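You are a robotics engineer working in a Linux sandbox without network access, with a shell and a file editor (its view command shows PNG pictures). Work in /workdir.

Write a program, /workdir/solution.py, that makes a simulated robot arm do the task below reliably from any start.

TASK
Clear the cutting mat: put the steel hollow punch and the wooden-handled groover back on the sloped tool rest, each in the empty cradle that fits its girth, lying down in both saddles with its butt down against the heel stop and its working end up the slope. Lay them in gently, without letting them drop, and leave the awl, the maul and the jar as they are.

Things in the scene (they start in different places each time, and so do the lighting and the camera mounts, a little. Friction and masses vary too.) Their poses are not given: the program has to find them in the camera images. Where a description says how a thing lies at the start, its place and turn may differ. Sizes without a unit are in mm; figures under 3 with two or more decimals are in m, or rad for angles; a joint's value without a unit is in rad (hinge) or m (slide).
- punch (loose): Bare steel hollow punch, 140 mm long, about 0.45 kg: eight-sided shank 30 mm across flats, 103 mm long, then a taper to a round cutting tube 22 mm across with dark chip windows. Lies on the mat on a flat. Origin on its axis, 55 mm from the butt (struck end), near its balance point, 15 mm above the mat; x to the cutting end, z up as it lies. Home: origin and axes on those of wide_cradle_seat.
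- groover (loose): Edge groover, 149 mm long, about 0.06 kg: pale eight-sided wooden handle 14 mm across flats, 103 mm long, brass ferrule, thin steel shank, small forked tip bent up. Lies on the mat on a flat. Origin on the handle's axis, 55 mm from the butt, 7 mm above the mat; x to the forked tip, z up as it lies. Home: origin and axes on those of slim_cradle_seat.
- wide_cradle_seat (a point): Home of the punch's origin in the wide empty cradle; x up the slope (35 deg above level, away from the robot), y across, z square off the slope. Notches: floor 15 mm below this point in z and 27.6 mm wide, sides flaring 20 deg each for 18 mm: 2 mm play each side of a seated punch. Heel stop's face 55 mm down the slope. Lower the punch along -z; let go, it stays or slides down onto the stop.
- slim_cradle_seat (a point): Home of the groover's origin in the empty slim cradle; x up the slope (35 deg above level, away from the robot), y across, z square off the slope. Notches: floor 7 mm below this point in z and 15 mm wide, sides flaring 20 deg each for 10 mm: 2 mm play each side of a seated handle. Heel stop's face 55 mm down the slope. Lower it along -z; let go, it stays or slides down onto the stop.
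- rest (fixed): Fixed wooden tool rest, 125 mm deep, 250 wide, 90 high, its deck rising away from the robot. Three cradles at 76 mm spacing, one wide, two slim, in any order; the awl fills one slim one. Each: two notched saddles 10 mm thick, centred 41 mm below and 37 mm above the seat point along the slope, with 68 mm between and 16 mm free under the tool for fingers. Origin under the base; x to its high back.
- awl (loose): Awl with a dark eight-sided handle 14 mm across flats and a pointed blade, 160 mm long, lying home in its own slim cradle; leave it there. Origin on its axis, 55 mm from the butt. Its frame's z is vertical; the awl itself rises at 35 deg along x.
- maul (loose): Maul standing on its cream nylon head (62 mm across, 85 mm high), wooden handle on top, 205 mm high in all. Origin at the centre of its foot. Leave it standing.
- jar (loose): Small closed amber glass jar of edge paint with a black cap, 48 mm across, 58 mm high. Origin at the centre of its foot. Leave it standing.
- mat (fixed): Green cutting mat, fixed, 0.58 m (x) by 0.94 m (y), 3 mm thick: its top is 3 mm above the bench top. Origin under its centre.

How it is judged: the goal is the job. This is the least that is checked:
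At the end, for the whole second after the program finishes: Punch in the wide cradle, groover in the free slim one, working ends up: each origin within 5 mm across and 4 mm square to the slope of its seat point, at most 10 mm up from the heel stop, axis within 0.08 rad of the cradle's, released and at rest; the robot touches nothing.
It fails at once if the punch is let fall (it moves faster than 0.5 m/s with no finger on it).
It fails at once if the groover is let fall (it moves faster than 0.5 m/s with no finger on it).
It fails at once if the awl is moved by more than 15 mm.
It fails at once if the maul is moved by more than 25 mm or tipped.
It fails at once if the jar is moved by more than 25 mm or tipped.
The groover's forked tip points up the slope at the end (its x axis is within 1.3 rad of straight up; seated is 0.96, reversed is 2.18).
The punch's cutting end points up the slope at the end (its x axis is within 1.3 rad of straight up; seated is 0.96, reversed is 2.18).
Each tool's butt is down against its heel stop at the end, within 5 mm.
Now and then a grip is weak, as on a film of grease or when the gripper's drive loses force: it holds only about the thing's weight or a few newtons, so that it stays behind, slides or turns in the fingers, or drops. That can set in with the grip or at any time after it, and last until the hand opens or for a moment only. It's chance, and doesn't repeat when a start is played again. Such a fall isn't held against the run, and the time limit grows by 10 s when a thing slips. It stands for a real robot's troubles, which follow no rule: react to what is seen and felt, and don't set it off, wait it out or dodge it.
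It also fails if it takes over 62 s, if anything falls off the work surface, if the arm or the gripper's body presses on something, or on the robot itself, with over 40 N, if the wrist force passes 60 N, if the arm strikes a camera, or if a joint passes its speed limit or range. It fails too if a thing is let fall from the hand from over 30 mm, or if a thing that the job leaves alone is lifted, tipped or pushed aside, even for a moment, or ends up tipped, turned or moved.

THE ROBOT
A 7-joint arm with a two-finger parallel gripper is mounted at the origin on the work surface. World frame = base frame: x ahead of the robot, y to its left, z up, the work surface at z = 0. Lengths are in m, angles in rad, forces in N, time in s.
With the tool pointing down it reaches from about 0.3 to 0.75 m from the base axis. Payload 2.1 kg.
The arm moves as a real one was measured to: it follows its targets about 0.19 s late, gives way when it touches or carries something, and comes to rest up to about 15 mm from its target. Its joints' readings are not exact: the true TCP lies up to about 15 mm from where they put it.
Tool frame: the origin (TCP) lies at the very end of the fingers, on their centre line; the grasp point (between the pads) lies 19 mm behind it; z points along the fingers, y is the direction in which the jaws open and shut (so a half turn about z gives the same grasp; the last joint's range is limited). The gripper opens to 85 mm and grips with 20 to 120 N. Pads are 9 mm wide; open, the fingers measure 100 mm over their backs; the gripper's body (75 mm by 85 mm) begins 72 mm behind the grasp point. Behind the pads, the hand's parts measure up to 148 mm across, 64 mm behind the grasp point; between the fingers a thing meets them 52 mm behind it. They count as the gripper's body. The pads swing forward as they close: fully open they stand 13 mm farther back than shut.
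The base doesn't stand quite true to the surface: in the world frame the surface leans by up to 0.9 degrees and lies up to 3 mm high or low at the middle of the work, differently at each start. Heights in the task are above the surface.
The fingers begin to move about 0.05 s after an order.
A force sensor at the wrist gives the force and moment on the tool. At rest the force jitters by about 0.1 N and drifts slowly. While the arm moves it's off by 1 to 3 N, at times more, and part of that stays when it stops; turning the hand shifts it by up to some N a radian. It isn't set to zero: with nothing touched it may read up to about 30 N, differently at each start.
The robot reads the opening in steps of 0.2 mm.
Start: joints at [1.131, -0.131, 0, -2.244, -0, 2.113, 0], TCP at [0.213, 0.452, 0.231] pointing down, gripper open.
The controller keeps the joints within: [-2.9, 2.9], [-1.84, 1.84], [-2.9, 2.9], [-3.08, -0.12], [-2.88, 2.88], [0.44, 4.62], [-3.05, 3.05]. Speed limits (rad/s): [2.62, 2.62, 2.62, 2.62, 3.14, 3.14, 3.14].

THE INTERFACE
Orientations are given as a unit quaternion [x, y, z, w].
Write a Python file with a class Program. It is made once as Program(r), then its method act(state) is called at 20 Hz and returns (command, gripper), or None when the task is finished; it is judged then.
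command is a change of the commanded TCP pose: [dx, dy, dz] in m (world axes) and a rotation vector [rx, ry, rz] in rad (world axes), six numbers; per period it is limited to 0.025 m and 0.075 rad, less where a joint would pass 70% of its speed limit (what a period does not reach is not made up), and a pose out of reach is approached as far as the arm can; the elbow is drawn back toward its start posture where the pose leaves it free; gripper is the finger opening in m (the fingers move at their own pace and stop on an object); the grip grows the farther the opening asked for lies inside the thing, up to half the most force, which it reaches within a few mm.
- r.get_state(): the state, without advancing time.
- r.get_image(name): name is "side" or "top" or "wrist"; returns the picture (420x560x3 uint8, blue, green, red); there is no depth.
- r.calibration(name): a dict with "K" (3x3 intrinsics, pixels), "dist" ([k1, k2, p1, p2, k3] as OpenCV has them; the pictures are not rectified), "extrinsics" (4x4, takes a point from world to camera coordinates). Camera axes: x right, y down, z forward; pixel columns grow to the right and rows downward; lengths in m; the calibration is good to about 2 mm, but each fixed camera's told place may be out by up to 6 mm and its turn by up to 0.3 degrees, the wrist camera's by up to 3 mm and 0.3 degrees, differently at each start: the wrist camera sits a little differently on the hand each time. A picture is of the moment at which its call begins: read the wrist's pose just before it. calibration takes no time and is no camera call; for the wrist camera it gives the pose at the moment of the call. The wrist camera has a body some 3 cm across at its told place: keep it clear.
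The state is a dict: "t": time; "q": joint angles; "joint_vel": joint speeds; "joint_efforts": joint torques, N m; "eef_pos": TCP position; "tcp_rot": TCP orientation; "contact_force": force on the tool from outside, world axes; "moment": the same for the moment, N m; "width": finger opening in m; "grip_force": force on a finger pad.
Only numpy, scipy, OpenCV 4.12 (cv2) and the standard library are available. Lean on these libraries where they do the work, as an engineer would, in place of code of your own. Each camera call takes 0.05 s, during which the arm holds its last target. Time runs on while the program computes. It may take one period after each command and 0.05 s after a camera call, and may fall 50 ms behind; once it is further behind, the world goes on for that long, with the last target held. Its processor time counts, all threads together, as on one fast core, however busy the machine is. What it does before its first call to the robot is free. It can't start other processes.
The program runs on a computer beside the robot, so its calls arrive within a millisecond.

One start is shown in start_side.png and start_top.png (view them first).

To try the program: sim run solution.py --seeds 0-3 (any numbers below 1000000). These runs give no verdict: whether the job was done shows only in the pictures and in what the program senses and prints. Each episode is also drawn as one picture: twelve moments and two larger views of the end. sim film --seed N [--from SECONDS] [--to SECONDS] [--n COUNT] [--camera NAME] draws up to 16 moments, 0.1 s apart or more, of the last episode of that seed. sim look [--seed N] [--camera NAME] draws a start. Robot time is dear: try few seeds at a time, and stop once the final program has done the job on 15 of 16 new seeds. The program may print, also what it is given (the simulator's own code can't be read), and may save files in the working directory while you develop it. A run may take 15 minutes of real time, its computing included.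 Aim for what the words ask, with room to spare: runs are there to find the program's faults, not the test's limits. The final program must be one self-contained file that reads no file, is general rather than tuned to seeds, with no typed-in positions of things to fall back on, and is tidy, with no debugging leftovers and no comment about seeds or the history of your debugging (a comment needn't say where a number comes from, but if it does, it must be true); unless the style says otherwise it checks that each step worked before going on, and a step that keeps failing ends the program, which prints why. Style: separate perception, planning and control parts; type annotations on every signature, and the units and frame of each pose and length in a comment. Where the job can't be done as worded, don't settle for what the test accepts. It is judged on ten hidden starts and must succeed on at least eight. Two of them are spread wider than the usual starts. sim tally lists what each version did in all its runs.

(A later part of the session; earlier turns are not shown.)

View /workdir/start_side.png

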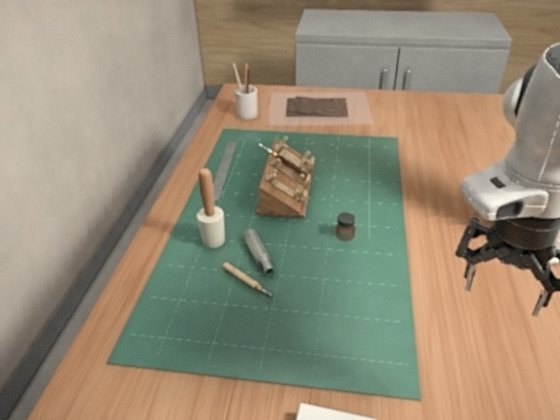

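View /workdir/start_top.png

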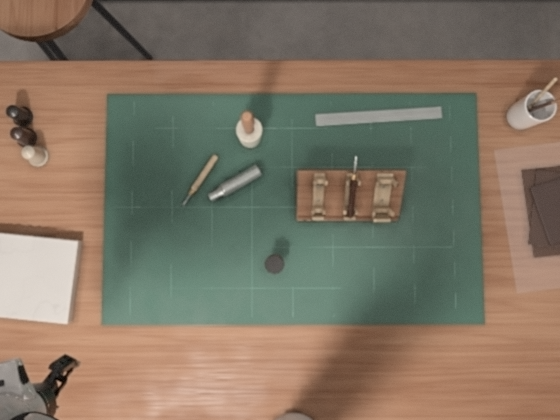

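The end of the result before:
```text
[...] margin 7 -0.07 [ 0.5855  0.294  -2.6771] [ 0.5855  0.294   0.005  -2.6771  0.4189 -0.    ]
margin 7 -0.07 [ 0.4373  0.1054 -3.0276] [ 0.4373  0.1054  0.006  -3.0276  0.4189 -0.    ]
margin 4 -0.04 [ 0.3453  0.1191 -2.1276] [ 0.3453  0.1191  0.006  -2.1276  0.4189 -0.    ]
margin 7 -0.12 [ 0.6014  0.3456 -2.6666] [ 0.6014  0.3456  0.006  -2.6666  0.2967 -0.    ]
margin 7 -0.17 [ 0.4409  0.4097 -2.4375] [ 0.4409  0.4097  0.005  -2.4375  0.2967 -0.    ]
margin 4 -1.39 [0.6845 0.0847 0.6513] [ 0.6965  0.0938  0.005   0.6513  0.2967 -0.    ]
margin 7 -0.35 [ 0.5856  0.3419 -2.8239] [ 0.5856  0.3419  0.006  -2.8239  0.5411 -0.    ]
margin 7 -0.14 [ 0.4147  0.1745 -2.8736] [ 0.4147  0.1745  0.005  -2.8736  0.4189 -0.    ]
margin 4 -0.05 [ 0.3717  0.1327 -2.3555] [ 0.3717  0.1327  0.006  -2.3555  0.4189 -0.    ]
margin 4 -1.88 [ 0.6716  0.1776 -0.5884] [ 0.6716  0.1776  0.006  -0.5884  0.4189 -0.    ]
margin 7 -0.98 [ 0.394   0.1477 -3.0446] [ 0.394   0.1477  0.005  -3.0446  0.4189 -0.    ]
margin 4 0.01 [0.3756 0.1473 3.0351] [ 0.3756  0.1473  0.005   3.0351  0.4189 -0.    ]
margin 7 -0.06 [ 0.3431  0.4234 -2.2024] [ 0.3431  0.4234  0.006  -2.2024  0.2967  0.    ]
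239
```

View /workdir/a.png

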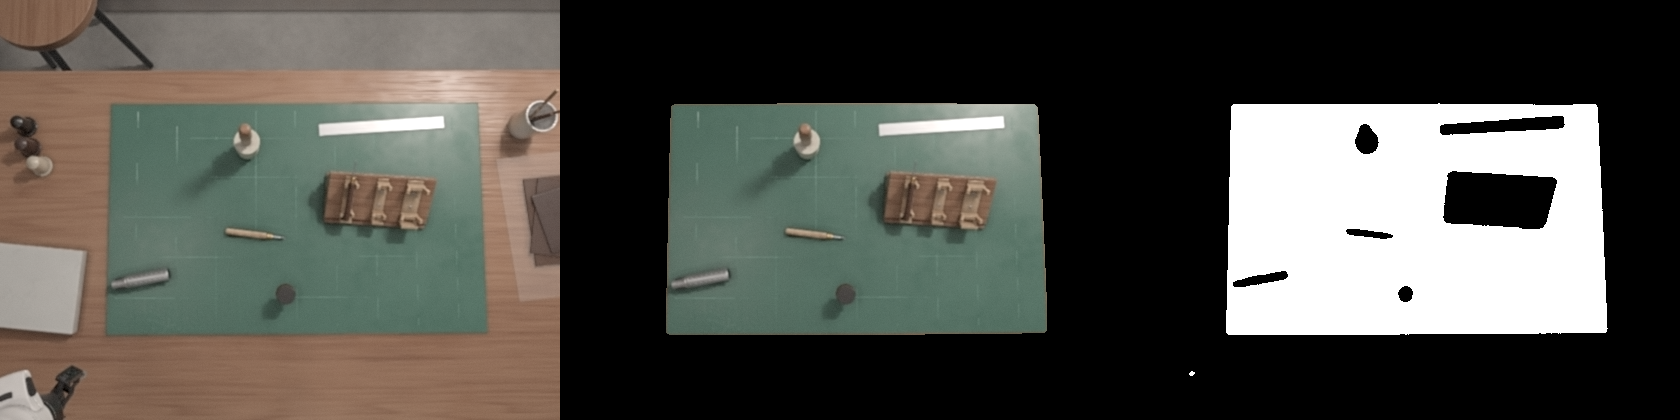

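```bash
cd /workdir && cat -n solution.py | sed -n 1,620p
```

```bash
cd /workdir && cat dev/dbg2.py dev/e.py; sim tally
```

```text
     1	"""Put the punch and the groover back in their cradles on the sloped tool rest.
     2	
     3	Conventions: lengths are in m, angles in rad, forces in N and times in s unless a comment says otherwise.
     4	A Pose is a 4x4 matrix that takes points from a thing's own frame to the frame named in its comment.
     5	"World" is the robot's base frame as the joint readings tell it; "hand" is the TCP frame.
     6	The "deck" frame lies on the notch floor under the middle seat: x up the slope, y across, z off the slope.
     7	A Waypoint is a hand pose in the world as [x, y, z, yaw, pitch, roll]: zero angles point the fingers straight
     8	down, and yaw is not wrapped, so that it says which way round the last joint turns.
     9	"""
    10	from __future__ import annotations
    11	
    12	from collections import deque
    13	from copy import copy
    14	from dataclasses import dataclass, field
    15	from functools import cached_property
    16	from itertools import product
    17	from typing import Any, Generator, Iterable, Iterator, Sequence
    18	
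    19	import cv2
    20	import numpy as np
    21	from scipy.ndimage import convolve1d, maximum_filter1d
    22	from scipy.spatial import ConvexHull
    23	from scipy.spatial.transform import Rotation
    24	
    25	Array = np.ndarray
    26	Pose = np.ndarray
    27	Waypoint = np.ndarray
    28	Command = tuple[np.ndarray, float]
    29	Steps = Generator[Command, None, Any]
    30	
    31	cv2.setNumThreads(1)
    32	MM = 1e-3
    33	PERIOD = 0.05
    34	
    35	
    36	class Setback(Exception):
    37	    """A step did not work; the message says why."""
    38	
    39	
    40	# ======================================================================================================
    41	# Geometry and models
    42	# ======================================================================================================
    43	
    44	def pose(x: float = 0, y: float = 0, z: float = 0, yaw: float = 0, pitch: float = 0, roll: float = 0) -> Pose:
    45	    """Pose from a shift (m) and turns about z, y and x (rad), in the parent frame."""
    46	    result = np.eye(4)
    47	    result[:3, :3] = Rotation.from_euler("ZYX", [yaw, pitch, roll]).as_matrix()
    48	    result[:3, 3] = x, y, z
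    49	    return result
    50	
    51	
    52	def unpose(matrix: Pose) -> Array:
    53	    """The inverse of pose(): [x, y, z, yaw, pitch, roll] (m, rad) in the parent frame."""
    54	    return np.r_[matrix[:3, 3], Rotation.from_matrix(matrix[:3, :3]).as_euler("ZYX")]
    55	
    56	
    57	def apply(matrix: Pose, points: Array) -> Array:
    58	    """Points (m) taken from a thing's frame to its parent frame."""
    59	    return points @ matrix[:3, :3].T + matrix[:3, 3]
    60	
    61	
    62	def difference(goal: Pose, start: Pose) -> Array:
    63	    """Shift (m) and rotation vector (rad) from start to goal, in the axes of their common parent frame."""
    64	    return np.r_[goal[:3, 3] - start[:3, 3], cv2.Rodrigues(goal[:3, :3] @ start[:3, :3].T)[0].ravel()]
    65	
    66	
    67	inv = np.linalg.inv
    68	FINGERS_DOWN = pose(roll=np.pi)
    69	
    70	
    71	def hand_at(waypoint: Waypoint) -> Pose:
    72	    """The hand's pose in the world at a waypoint."""
    73	    return pose(*waypoint) @ FINGERS_DOWN
    74	
    75	
    76	def waypoint_of(hand: Pose, near_yaw: float = 0.0) -> Waypoint:
    77	    """The waypoint of a hand pose in the world, with its yaw within half a turn of near_yaw (rad)."""
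    78	    waypoint = unpose(hand @ FINGERS_DOWN)
    79	    waypoint[3] += 2 * np.pi * np.round((near_yaw - waypoint[3]) / (2 * np.pi))
    80	    return waypoint
    81	
    82	
    83	def shifted(waypoint: Waypoint, shift: Sequence[float]) -> Waypoint:
    84	    """A waypoint moved by a shift (m, world)."""
    85	    return waypoint + np.r_[shift, 0, 0, 0]
    86	
    87	
    88	def box(xs: Sequence[float], ys: Sequence[float], zs: Sequence[float]) -> Array:
    89	    """Corners (m) of a box given by its extents in mm."""
    90	    return np.array(list(product(xs, ys, zs)), float) * MM
    91	
    92	
    93	def rod(*rings: tuple[float, float], sides: int = 8) -> Array:
    94	    """Corners (m) of a many-sided rod along x, given by (x, half the width across flats) in mm."""
    95	    angles = (np.arange(sides) + 0.5) * 2 * np.pi / sides
    96	    unit = np.c_[np.cos(angles), np.sin(angles)] / np.cos(np.pi / sides)
    97	    return np.vstack([np.c_[np.full(sides, x), half * unit] for x, half in rings]) * MM
    98	
    99	
   100	class Shape:
   101	    """A union of convex parts with points sampled along their edges (m, in the shape's own frame)."""
   102	
   103	    def __init__(self, parts: Iterable[Array], step: float = 4 * MM, crease: float = 0.0) -> None:
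   104	        """step (m) spaces the samples. Within the outline, only edges bent by more than crease (rad) show."""
   105	        planes, samples = [], []
   106	        for corners in parts:
   107	            hull = ConvexHull(corners)
   108	            planes.append(np.unique(hull.equations.round(6), axis=0))
   109	            for face, k in product(range(len(hull.simplices)), range(3)):
   110	                other = hull.neighbors[face, k]
   111	                normals = hull.equations[[face, other], :3]
   112	                if other > face and normals[0] @ normals[1] < 0.9999:
   113	                    a, b = corners[np.delete(hull.simplices[face], k)]
   114	                    length = np.linalg.norm(b - a)
   115	                    count = max(1, round(length / step))
   116	                    samples += [[a + (b - a) * (i + 0.5) / count, (b - a) / length, *normals] for i in range(count)]
   117	        self.planes = np.vstack(planes)
   118	        self.part_starts = np.cumsum([0] + [len(p) for p in planes[:-1]])
   119	        self.samples = np.array(samples)  # each: point, edge direction, the two faces' normals
   120	        self.sharp = (self.samples[:, 2] * self.samples[:, 3]).sum(axis=1) < np.cos(crease)
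   121	
   122	    def hides(self, points: Array, eye: Array) -> Array:
   123	        """Which points the shape hides from the eye (all in m, in the shape's frame)."""
   124	        normals, offsets = self.planes[:, :3], self.planes[:, 3]
   125	        depth = -(points @ normals.T + offsets + 0.3 * MM)
   126	        rate = (eye - points) @ normals.T + 1e-12
   127	        enter = np.maximum.reduceat(np.where(rate < 0, depth / rate, 0.0), self.part_starts, axis=1)
   128	        leave = np.minimum.reduceat(np.where(rate > 0, depth / rate, 1.0), self.part_starts, axis=1)
   129	        return (np.maximum(enter, 0) < leave).any(axis=1)
   130	
   131	    def edges_seen_from(self, eye: Array) -> Array:
   132	        """Points (m) and directions, n x 2 x 3, of the edges that the eye (m) sees; all in the shape's frame."""
   133	        facing = np.einsum("nj,nkj->nk", eye - self.samples[:, 0], self.samples[:, 2:]) > 0
   134	        edges = self.samples[(facing.sum(axis=1) == 1) | (facing.any(axis=1) & self.sharp), :2]
   135	        return edges[~self.hides(edges[:, 0], eye)]
   136	
   137	
   138	@dataclass(frozen=True, eq=False)
   139	class Tool:
   140	    """A loose tool; its frame is the task's: origin on the axis, x to the working end."""
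   141	    name: str
   142	    radius: float  # m, half the width across flats
   143	    tip: float  # m, x of the working end in the tool's frame
   144	    body_end: float  # m, x in the tool's frame up to which it has its body's colour
   145	    notch: tuple[float, float]  # mm, half the floor width and the depth of its cradle's notches
   146	    grip_depth: float  # m, how far the fingertips reach below the axis
   147	    grip_range: float  # m, how far from its origin it may be gripped, along its axis
   148	    weight: float  # N
   149	    yellowness: tuple[float, float]  # range of its body's colour, as View.colour gives it
   150	    shape: Shape  # its outline as the pictures show it
   151	
   152	
   153	BUTT = -55 * MM  # x of the butt in a tool's frame, and of the heel stop's face in the deck frame
   154	PUNCH = Tool("punch", 15 * MM, 85 * MM, 85 * MM, (13.8, 18), 12 * MM, 8 * MM, 4.4, (-0.2, 0.07), Shape(
   155	    [rod((-55, 14), (-54, 15.2), (46, 15.2), (48, 13)), rod((48, 12.5), (85, 10.3))], 2 * MM, crease=np.pi))
   156	GROOVER = Tool("groover", 7 * MM, 94 * MM, 61 * MM, (7.5, 10), 5 * MM, 15 * MM, 0.6, (0.11, 0.6), Shape(
   157	    [rod((-55, 4.3), (-52, 7.4), (45, 7.4), (48, 5.3)), rod((48, 5.4), (61.5, 4.9)), rod((61.5, 2), (88, 2))],
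   158	    2 * MM, crease=np.pi))
   159	
   160	MAUL = Shape([apply(pose(pitch=-np.pi / 2), part)  # z up from its foot; one sample per edge, so the rims count most
   161	              for part in (rod((0, 27.5), (85, 30.5), sides=72), rod((85, 11), (200, 13)))], step=1.0, crease=1.0)
   162	
   163	SLOPE = np.radians(35)
   164	MAT_TOP = 3 * MM  # world z
   165	DECK_HEIGHT = 78 * MM  # world z of the deck frame
   166	CRADLE_YS = (-76 * MM, 0.0, 76 * MM)  # deck frame
   167	
   168	
   169	def rest_parts(cradles: Sequence[tuple[Tool, float]]) -> list[Array]:
   170	    """Convex parts (m, deck frame) of the rest, with a cradle for each (tool, y in m).
   171	
   172	    Sizes the task does not give were measured in wrist camera pictures.
   173	    """
   174	    level = pose(pitch=SLOPE)
   175	    wedge = np.vstack([box((-67, 55.2), (-125, 125), (-20.3,)), apply(level, box((-43, 57), (-125, 125), (-67,)))])
   176	    parts = [wedge, apply(level, box((-52.6, 72), (-125, 125), (-75, -67)))]
   177	    for tool, y in cradles:
   178	        floor, depth = tool.notch
   179	        mouth = floor + depth * np.tan(np.radians(20))
   180	        cradle = [box((-55, 50), (-floor - 5, floor + 5), (-20.3, -16)),
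   181	                  box((-62.6, -55), (-floor - 5.8, floor + 5.8), (-20.3, tool.radius / MM))]
   182	        for xs in ((-46, -36), (32, 42)):
   183	            cradle.append(box(xs, (-floor - 5, floor + 5), (-16, 0)))
   184	            for side in (-1, 1):
   185	                cradle.append(np.vstack([box(xs, (side * floor, side * (floor + 5)), (0,)),
   186	                                         box(xs, (side * (mouth - 0.2), side * (mouth + 5.4)), (depth - 0.8,))]))
   187	        parts += [part + (0, y, 0) for part in cradle]
   188	    return parts
   189	
   190	
   191	def finger_shape(width: float) -> Shape:
   192	    """A generous hull (hand frame) of what the wrist camera sees of the gripper at an opening of width (m)."""
   193	    half = width / 2 / MM
   194	    parts = [box((-12, 12), (-25, 25), (-110, -92))]
   195	    for side in (-1, 1):
   196	        parts.append(box((-8, 8), (side * (half - 0.5), side * (half + 11)), (-60, 1)))
   197	        parts.append(box((-10, 10), (side * (half + 4), side * (half + 27)), (-80, -40)))
   198	        parts.append(box((-16, 16), (side * max(half - 3, 2), side * 78), (-110, -68)))
   199	    return Shape(parts, step=1.0)
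   200	
   201	
   202	# ======================================================================================================
   203	# Perception
   204	# ======================================================================================================
   205	
   206	class View:
   207	    """One picture with its calibration."""
   208	
   209	    def __init__(self, image: Array, calibration: dict[str, Any]) -> None:
   210	        self.image = image
   211	        self.matrix = np.array(calibration["K"], float)
   212	        self.distortion = np.array(calibration["dist"], float)
   213	        self.camera = inv(np.array(calibration["extrinsics"], float))  # camera pose in the world
   214	        self.screens: list[tuple[Shape, Pose]] = []  # things that hide others, with their poses in the world
   215	
   216	    @cached_property
   217	    def lab(self) -> Array:
   218	        return cv2.cvtColor(cv2.GaussianBlur(self.image.astype(np.float32) / 255, (0, 0), 0.8), cv2.COLOR_BGR2Lab)
   219	
   220	    @cached_property
   221	    def colour(self) -> Array:
   222	        """Per pixel: log lightness, redness and yellowness; shadows hardly change the last two."""
   223	        light = self.lab[..., 0] + 16
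   224	        return np.dstack([np.log(light), self.lab[..., 1] / light, self.lab[..., 2] / light])
   225	
   226	    @cached_property
   227	    def foreground(self) -> Array:
   228	        """Per pixel: 0 where it is as green as the mat round it, which glare pales, 1 where it is not green at all."""
   229	        red, size = self.colour[..., 1], round(0.07 * self.matrix[0, 0] / self.camera[2, 3])
   230	        mat = cv2.morphologyEx(cv2.blur(red, (7, 7)), cv2.MORPH_OPEN, np.ones((size, size), np.uint8))
   231	        return np.clip(1 - red / np.clip(mat + 0.01, -0.11, -0.03), 0, 1)
   232	
   233	    @cached_property
   234	    def gradients(self) -> tuple[Array, Array]:
   235	        """Colour change per pixel along the columns and along the rows."""
   236	        weighted = self.lab * np.float32([1, 2.5, 2.5]) / (cv2.blur(self.lab[..., 0], (21, 21))[..., None] + 16)
   237	        return cv2.Sobel(weighted, -1, 1, 0, scale=0.125), cv2.Sobel(weighted, -1, 0, 1, scale=0.125)
   238	
   239	    def project(self, points: Array) -> Array:
   240	        """Pixels of points (m, world). The lenses' distortion is radial."""
   241	        local = apply(inv(self.camera), points)
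   242	        flat = local[..., :2] / np.maximum(local[..., 2:], 0.01)
   243	        r2 = np.minimum((flat ** 2).sum(axis=-1, keepdims=True), 2.0)
   244	        k1, k2, _, _, k3 = self.distortion
   245	        return flat * (1 + r2 * (k1 + r2 * (k2 + r2 * k3))) * self.matrix[[0, 1], [0, 1]] + self.matrix[:2, 2]
   246	
   247	    def on_level(self, pixels: Array, height: float) -> Array:
   248	        """Points (m, world) where the pixels' rays meet world z = height (m)."""
   249	        flat = cv2.undistortPoints(np.array(pixels, float).reshape(-1, 1, 2), self.matrix, self.distortion)[:, 0]
   250	        rays = np.c_[flat, np.ones(len(flat))] @ self.camera[:3, :3].T
   251	        return self.camera[:3, 3] + rays * (height - self.camera[2, 3]) / rays[:, 2:]
   252	
   253	    def sample(self, channels: Array, pixels: Array) -> Array:
   254	        """Values of a picture-sized map at an n x m x 2 array of pixels; zero outside the picture."""
   255	        return cv2.remap(channels, pixels.astype(np.float32), None, cv2.INTER_LINEAR)
   256	
   257	    def edge_strength(self, pixels: Array, normals: Array) -> Array:
   258	        """How much (0 to 1) of an edge square to each of n normals there is at n x m pixels."""
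   259	        gx, gy = (self.sample(g, pixels) for g in self.gradients)
   260	        nx, ny = normals.astype(np.float32).T[:, :, None, None]
   261	        across, along = (np.sqrt(np.einsum("nmc,nmc->nm", g, g)) for g in (gx * nx + gy * ny, gy * nx - gx * ny))
   262	        strength = np.maximum(across - along, 0)
< truncated lines 263-386 >
...solution, and allowed is a
   387	    mask of the pixels that may belong to the tool. With range_by_size, its apparent length corrects its height.
   388	    """
   389	    low, high = tool.yellowness
   390	    yellow = view.colour[..., 2]
   391	    in_range = np.clip(np.minimum(yellow - low, high - yellow) / 0.04 + 0.5, 0, 1)
   392	    likeness = (view.foreground * in_range * allowed).astype(np.float32)
   393	    xs, ys = (np.arange(-half, half, cell) for half in half_size)
   394	    flat = view.sample(likeness, view.project(apply(plane, plane_grid(xs, ys))))
   395	    half_length = (tool.body_end - BUTT) / 2
   396	    score, row, column, angle = find_bar(flat, cell, half_length, 0.9 * tool.radius)
   397	    if score < 0.3:
   398	        raise Setback(f"the {tool.name} is not to be seen")
   399	    centre = plane @ pose(xs[row], ys[column], 0, angle)
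   400	    along = np.arange(-half_length - 25 * MM, half_length + 25 * MM, 0.5 * MM)
   401	    strip = view.project(apply(centre, plane_grid(along, np.linspace(-0.4, 0.4, 5) * tool.radius)))
   402	    profile = view.sample(likeness, strip).mean(axis=1)
   403	    inside = np.cumsum(profile - 0.6 * np.percentile(profile, 70))
   404	    middle = len(along) // 2
   405	    first, last = along[inside[:middle].argmin()], along[middle + inside[middle:].argmax()]
   406	    centre = centre @ pose(x=(first + last) / 2)
   407	    if range_by_size:
   408	        eye, near_side = view.camera[:3, 3], tool.radius * 0.7
   409	        distance = (eye - centre[:3, 3]) @ centre[:3, 2]
   410	        scale = np.clip(2 * half_length / (last - first) + near_side / distance, 0.92, 1.08)
   411	        centre[:3, 3] = eye + (centre[:3, 3] - eye) * scale
   412	    both_ways = [centre @ pose(yaw=turn) @ pose(x=-BUTT - half_length) for turn in (0, np.pi)]
   413	    return max(both_ways, key=lambda placed: sign_of_working_end(view, tool, placed))
   414	
   415	
   416	@dataclass
   417	class Scene:
   418	    """Where things are believed to be; all poses and points (m) in the world."""
   419	    deck: Pose
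   420	    maul: Array  # centre of its foot
   421	    jar: Array  # centre of its foot
   422	    tools: dict[Tool, Pose] = field(default_factory=dict)  # only those lying loose in a known place
   423	    cradle_y: dict[Tool, float] = field(default_factory=dict)  # m, deck frame
   424	    top_error: Array = field(default_factory=lambda: np.zeros(3))  # what has been added to the top camera's places
   425	    rough: set[Tool] = field(default_factory=set)  # the tools that only the top camera has placed
   426	    seated: list[Tool] = field(default_factory=list)
   427	    rest_shape: Shape | None = None
   428	    awl_y: float = 0.0  # m, deck frame
   429	
   430	    def seat(self, tool: Tool) -> Pose:
   431	        """The tool's home pose in the world."""
   432	        return self.deck @ pose(0, self.cradle_y[tool], tool.radius)
   433	
   434	    def correct_top(self, shift: Array) -> None:
   435	        """Move the things that the top camera placed by a shift (m, world) that the wrist camera has revealed."""
   436	        self.top_error, self.maul, self.jar = self.top_error + shift, self.maul + shift, self.jar + shift
   437	        for tool in self.rough & self.tools.keys():
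   438	            self.tools[tool] = pose(*shift) @ self.tools[tool]
   439	
   440	
   441	def disc(radius: float) -> Array:
   442	    """A round kernel; the radius is in pixels."""
   443	    return cv2.getStructuringElement(cv2.MORPH_ELLIPSE, (2 * round(radius) + 1,) * 2)
   444	
   445	
   446	def largest_region(mask: Array) -> Array:
   447	    """The convex hull, as a mask, of a mask's largest region."""
   448	    outlines = cv2.findContours(mask, cv2.RETR_EXTERNAL, cv2.CHAIN_APPROX_SIMPLE)[0]
   449	    if not outlines:
   450	        raise Setback("the mat and the rest are not to be seen")
   451	    return cv2.fillConvexPoly(np.zeros_like(mask), cv2.convexHull(max(outlines, key=cv2.contourArea)), 1)
   452	
   453	
   454	def mat_and_rest(top: View) -> tuple[Array, Array]:
   455	    """Masks in the top picture of the mat, with all that is on it, and of the rest."""
   456	    red = top.colour[..., 1]
   457	    mat = largest_region(cv2.morphologyEx((red < -0.02).astype(np.uint8), cv2.MORPH_OPEN, disc(3)))
   458	    return mat, largest_region(cv2.morphologyEx(mat & (red > 0.03), cv2.MORPH_OPEN, disc(9)))
   459	
   460	
   461	def find_round_thing(top: View, likeness: Array, free: Array, radius: float, height: float) -> Array:
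   462	    """Centre (m, world) of the best disc of a radius (m), at a height (m), in a likeness map of the top picture.
   463	
   464	    It is sought within the mask free, and then taken out of that mask.
   465	    """
   466	    size = radius * top.matrix[0, 0] / (top.camera[2, 3] - height)
   467	    distance = np.hypot(*np.mgrid[-25:26, -25:26])
   468	    inside, ring = distance < size, (distance > size + 2) & (distance < size + 6)
   469	    scores = cv2.filter2D(likeness, -1, inside / inside.sum() - ring / ring.sum())
   470	    _, score, _, centre = cv2.minMaxLoc(scores, free)
   471	    if score < 0.3:
   472	        raise Setback("the maul or the jar is not to be seen")
   473	    cv2.circle(free, centre, round(size + 4), 0, cv2.FILLED)
   474	    return top.on_level(centre, height)[0]
   475	
   476	
   477	def refine_maul(view: View, foot: Array) -> Array:
   478	    """A better place of the maul's foot (m, world), if the picture shows its head well; else the given one."""
   479	    try:
   480	        guess = slide_into_place(view, MAUL, pose(*foot), 16 * MM)
   481	        match = fit_edges(view, MAUL, pose(*guess[:2, 3], foot[2]), (5 * MM, 5 * MM, 1e-4, 1e-4, 1e-4, 1e-4), 3)
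   482	    except Setback:
   483	        return foot
   484	    return match.placed[:3, 3] if match.score > 0.4 else foot
   485	
   486	
   487	def read_scene(top: View) -> Scene:
   488	    """Rough places of the rest, the maul and the jar from the top camera."""
   489	    mat, rest = mat_and_rest(top)
   490	    points = top.on_level(cv2.findNonZero(rest), 0.05)
   491	    (x, y), (first, second), degrees = cv2.minAreaRect(points[:, :2].astype(np.float32))
   492	    yaw = (np.radians(degrees) + (np.pi / 2 if first > second else 0) + np.pi / 2) % np.pi - np.pi / 2
   493	    free = mat & (1 - cv2.dilate(rest, disc(4)))
   494	    lightness = top.colour[..., 0] - np.median(top.colour[..., 0][mat > 0])
   495	    maul = find_round_thing(top, top.foreground, free, 0.033, 0.055)
   496	    jar = find_round_thing(top, top.foreground * np.clip(1 - lightness / 0.2, 0, 1), free, 0.022, 0.045)
   497	    maul[2] = jar[2] = MAT_TOP
   498	    return Scene(pose(x, y, DECK_HEIGHT, yaw) @ pose(x=-5 * MM, pitch=-SLOPE), refine_maul(top, maul), jar)
   499	
   500	
   501	def find_on_mat(top: View, tool: Tool) -> Pose:
   502	    """Rough pose (world) of a tool lying on the mat, from the top camera."""
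   503	    mat, rest = mat_and_rest(top)
   504	    area = cv2.dilate(mat, disc(15)) if tool is PUNCH else cv2.erode(mat, disc(2))  # the bench is groover-coloured
   505	    allowed = area & (1 - cv2.dilate(rest, disc(2)))
   506	    points = top.on_level(cv2.findNonZero(allowed)[::50], MAT_TOP + tool.radius)
   507	    low, high = points.min(axis=0), points.max(axis=0)
   508	    return locate_lying_tool(top, tool, pose(*(low + high) / 2), (high - low)[:2] / 2, 3 * MM, allowed)
   509	
   510	
   511	def locate_from_above(view: View, tool: Tool, guess: Pose) -> Pose:
   512	    """Pose (world) of a lying tool in a wrist picture, near a guessed pose (world)."""
   513	    found = locate_lying_tool(view, tool, guess, (0.13, 0.12), 1.5 * MM, range_by_size=True)
   514	    return fit_edges(view, tool.shape, found, (2 * MM, 1.5 * MM, 0.5 * MM, 1e-4, 1e-3, 0.02), capture=5).placed
   515	
   516	
   517	def align_top_camera(top: View, scene: Scene) -> None:
   518	    """Correct what the top camera placed by its error on the rest, which the wrist camera has measured."""
   519	    guess = slide_into_place(top, scene.rest_shape, scene.deck, 35 * MM)
   520	    guess[2, 3] = DECK_HEIGHT
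   521	    match = fit_edges(top, scene.rest_shape, guess, (5 * MM, 5 * MM, 3 * MM, 0.01, 0.01, 0.01), capture=2)
   522	    if match.score > 0.3:
   523	        scene.correct_top((scene.deck - match.placed)[:3, 3] * (1, 1, 0))
   524	
   525	
   526	def locate_rest(view: View, scene: Scene, reach: float) -> None:
   527	    """Update the scene's deck pose from a wrist picture; the present one may be out by reach (m)."""
   528	    awl = GROOVER.shape, scene.deck @ pose(0, scene.awl_y, GROOVER.radius)  # the two handles are of one size
   529	    view = view.behind(awl, *((tool.shape, scene.seat(tool)) for tool in scene.seated))
   530	    guess = slide_into_place(view, scene.rest_shape, scene.deck, reach)
   531	    match = fit_edges(view, scene.rest_shape, guess, (8 * MM,) * 3 + (0.02,) * 3)
   532	    if match.score < 0.38:
   533	        raise Setback("the rest does not match its model")
   534	    scene.deck = match.placed
   535	
   536	
   537	def identify_cradles(view: View, scene: Scene) -> None:
   538	    """Tell from a wrist picture of the whole rest which cradle is whose, and update the deck pose."""
   539	    bare = Shape(rest_parts([]))
   540	    spread = (15 * MM,) * 3 + (0.02, 0.02, 0.04)
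   541	    deck = fit_edges(view, bare, slide_into_place(view, bare, scene.deck, 35 * MM), spread, capture=8).placed
   542	    handles = np.array([[(x, y, GROOVER.radius) for x in np.linspace(-0.03, 0.03, 15)] for y in CRADLE_YS])
   543	    lightness = np.median(view.sample(view.colour, view.project(apply(deck, handles)))[..., 0], axis=1)
   544	    scene.awl_y = CRADLE_YS[lightness.argmin()]
   545	    free = [y for y in CRADLE_YS if y != scene.awl_y]
   546	    options = []
   547	    for wide, slim in (free, free[::-1]):
   548	        shape = Shape(rest_parts([(PUNCH, wide), (GROOVER, slim), (GROOVER, scene.awl_y)]))
   549	        options.append((fit_edges(view, shape, deck, spread), shape, {PUNCH: wide, GROOVER: slim}))
   550	    match, scene.rest_shape, scene.cradle_y = max(options, key=lambda option: option[0].score)
   551	    if match.score < 0.38:
   552	        raise Setback("the rest does not match its model")
   553	    scene.deck = match.placed
   554	
   555	
   556	def track_tool(view: View, tool: Tool, expected: Pose, slide: tuple[float, float], play: float, doubt: float) -> Match:
   557	    """Pose (world) of a tool that may have shifted or swung from the expected one (world) in its own x-y plane.
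   558	
   559	    slide is the range (m) of the shift along its axis, play (m) the most its saddle points may move sideways.
   560	    Pale wood over pale wood shows faint edges, so a change is believed only if it raises the edge strength by
   561	    doubt. Height and pitch hardly show and are kept.
   562	    """
   563	    def better_of(edges: Array, placed: Pose, changes: Array, gain: float) -> Pose:
   564	        """changes: rows of x, y (m) and a small yaw (rad) in the tool's frame; the first is no change."""
   565	        x, y, z = edges[:, 0].T[:, :, None]
   566	        dx, dy, yaw = changes.T
   567	        moved = np.stack(np.broadcast_arrays(x + dx - yaw * y, y + dy + yaw * x, z), axis=-1)
   568	        scores = view.edge_strength(view.project(apply(placed, moved)), view.draw_edges(edges, placed)[1]).mean(axis=0)
   569	        dx, dy, yaw = changes[np.argmax(scores - gain * (np.arange(len(scores)) > 0))]
   570	        return placed @ pose(dx, dy, yaw=yaw)
   571	
   572	    edges = view.visible_edges(tool.shape, expected)
   573	    lengthwise = np.abs(edges[:, 1, 0]) > 0.9
   574	    ys = np.arange(-play, play + 1e-6, 0.25 * MM)
   575	    sideways = [(0, (lower + upper) / 2, (upper - lower) / 0.08) for lower, upper in product(ys, ys)]
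   576	    placed = better_of(edges[lengthwise], expected, np.array([(0, 0, 0)] + sideways), doubt)
   577	    matches = [Match(placed, edge_score(view, edges, placed))]
   578	    if not lengthwise.all():
   579	        endways = [(x, 0, 0) for x in np.arange(*slide, 0.25 * MM)]
   580	        placed = better_of(edges[~lengthwise], placed, np.array([(0, 0, 0)] + endways), 2 * doubt)
   581	        matches.append(Match(placed, edge_score(view, edges, placed)))
   582	    return max(matches, key=lambda match: match.score)
   583	
   584	
   585	def locate_laid_tool(view: View, scene: Scene, tool: Tool) -> Pose | None:
   586	    """Pose (world) of the tool if it lies along its cradle, with its working end out over the deck's edge."""
   587	    match = track_tool(view, tool, scene.seat(tool), (-28 * MM, 25 * MM), 3.5 * MM, 0.0)
   588	    edges = view.visible_edges(tool.shape, match.placed)
   589	    working_end = edges[edges[:, 0, 0] > 48 * MM]
   590	    if match.score < 0.38 or len(working_end) < 6 or edge_score(view, working_end, match.placed) < 0.35:
   591	        return None
   592	    if (inv(scene.seat(tool)) @ match.placed)[0, 3] < -4 * MM:  # its butt rides on top of the heel stop
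   593	        return match.placed @ pose(z=0.4 * tool.radius, pitch=tool.radius / 0.095)
   594	    return match.placed
   595	
   596	
   597	# ======================================================================================================
   598	# Planning
   599	# ======================================================================================================
   600	
   601	LINKS = [pose(x=a, roll=twist * np.pi / 2) @ pose(z=d) for a, d, twist in (
   602	    (0, 0.333, 0), (0, 0, -1), (0, 0.316, 1), (0.0825, 0, 1), (-0.0825, 0.384, -1), (0, 0, 1), (0.088, 0, 1))]
   603	LAST_JOINT_TO_HAND = pose(z=0.2984)
   604	JOINT_LOW = np.array([-2.9, -1.84, -2.9, -3.08, -2.88, 0.44, -3.05])
   605	JOINT_HIGH = np.array([2.9, 1.84, 2.9, -0.12, 2.88, 4.62, 3.05])
   606	JOINT_SPEED = np.array([2.62, 2.62, 2.62, 2.62, 3.14, 3.14, 3.14])
   607	START_JOINTS = np.array([1.131, -0.131, 0, -2.244, 0, 2.113, 0])
   608	LEAN = np.radians(17)  # of the hand toward a gripped tool's working end, where nothing speaks against it
   609	LOOK_OPENING = 0.07  # m, wide enough to see a tool between the fingers
   610	LOOK_HEIGHTS = (0.09, 0.145, 0.2)  # m, how far the hand may stand off a grasp to look at the tool
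   611	
   612	
   613	def kinematics(joints: Array) -> tuple[Pose, Array]:
   614	    """The hand's pose in the world and its 6 x 7 Jacobian (world axes)."""
   615	    frame, frames = np.eye(4), []
   616	    for link, c, s in zip(LINKS, np.cos(joints), np.sin(joints)):
   617	        frame = frame @ link @ np.array([[c, -s, 0, 0], [s, c, 0, 0], [0, 0, 1, 0], [0, 0, 0, 1]])
   618	        frames.append(frame)
   619	    hand, stack = frame @ LAST_JOINT_TO_HAND, np.array(frames)
   620	    return hand, np.vstack([np.cross(stack[:, :3, 2], hand[:3, 3] - stack[:, :3, 3]).T, stack[:, :3, 2].T])
```

```text
import sys,os,pickle,time;sys.path[:0]=['/workdir']
import numpy as np
import solution as S
np.set_printoptions(precision=4,suppress=True,linewidth=160)
FITS=[];_fit=S.fit_edges
def fit(view,shape,guess,spread,capture=5.):
    m=_fit(view,shape,guess,spread,capture);FITS.append((view.index,shape,guess,m,list(view.screens)));return m
S.fit_edges=fit
class Program(S.Program):
    def __init__(s,r):
        s.log=[];s.views=[];s.msgs=[];FITS.clear();super().__init__(r)
    def look(s,c):
        v=super().look(c);v.index=len(s.views);s.views.append((c,s.arm.state,v.image,dict(K=v.matrix,dist=v.distortion,extrinsics=np.linalg.inv(v.camera))));return v
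    def act(s,st):
        try: o=super().act(st)
        except Exception: s.dump();raise
        s.log.append((st,s.arm.reference.copy(),o))
        if o is None or (st["t"]>60.5 and not hasattr(s,"d")): s.dump();s.d=1
        return o
    def dump(s):
        os.makedirs('/workdir/data/runs',exist_ok=True);n=len(os.listdir('/workdir/data/runs'))
        pickle.dump((s.log,s.views,FITS,getattr(s,'scene',None)),open(f'/workdir/data/runs/{n}.pkl','wb'));print('saved',n)
s=open('/workdir/solution.py').read()
def cut(a,b,new):
    global s
    i=s.index(a);j=s.index(b,i) if b else len(s);s=s[:i]+new+s[j:]
def rep(a,b):
    global s
    assert s.count(a)==1,(s.count(a),a);s=s.replace(a,b)
def save(): open('/workdir/solution.py','w').write(s)
version 1, dev/probe0.py: 1 runs, on seeds 0; peak wrist force 0 N, highest fall 0 mm, largest shift of a thing to be left alone 0 mm
version 2, dev/probe1.py: 1 runs, on seeds 0; peak wrist force 2 N, highest fall 0 mm, largest shift of a thing to be left alone 0 mm
version 3, dev/dbg.py: 10 runs, on seeds 0-4,110,133,138; peak wrist force 18 N, highest fall 7 mm, largest shift of a thing to be left alone 6 mm
version 4, dev/dbg2.py: 4 runs, on seeds 110,138-139,152; peak wrist force 13 N, highest fall 0 mm, largest shift of a thing to be left alone 0 mm
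The program as it stands hasn't run.
```

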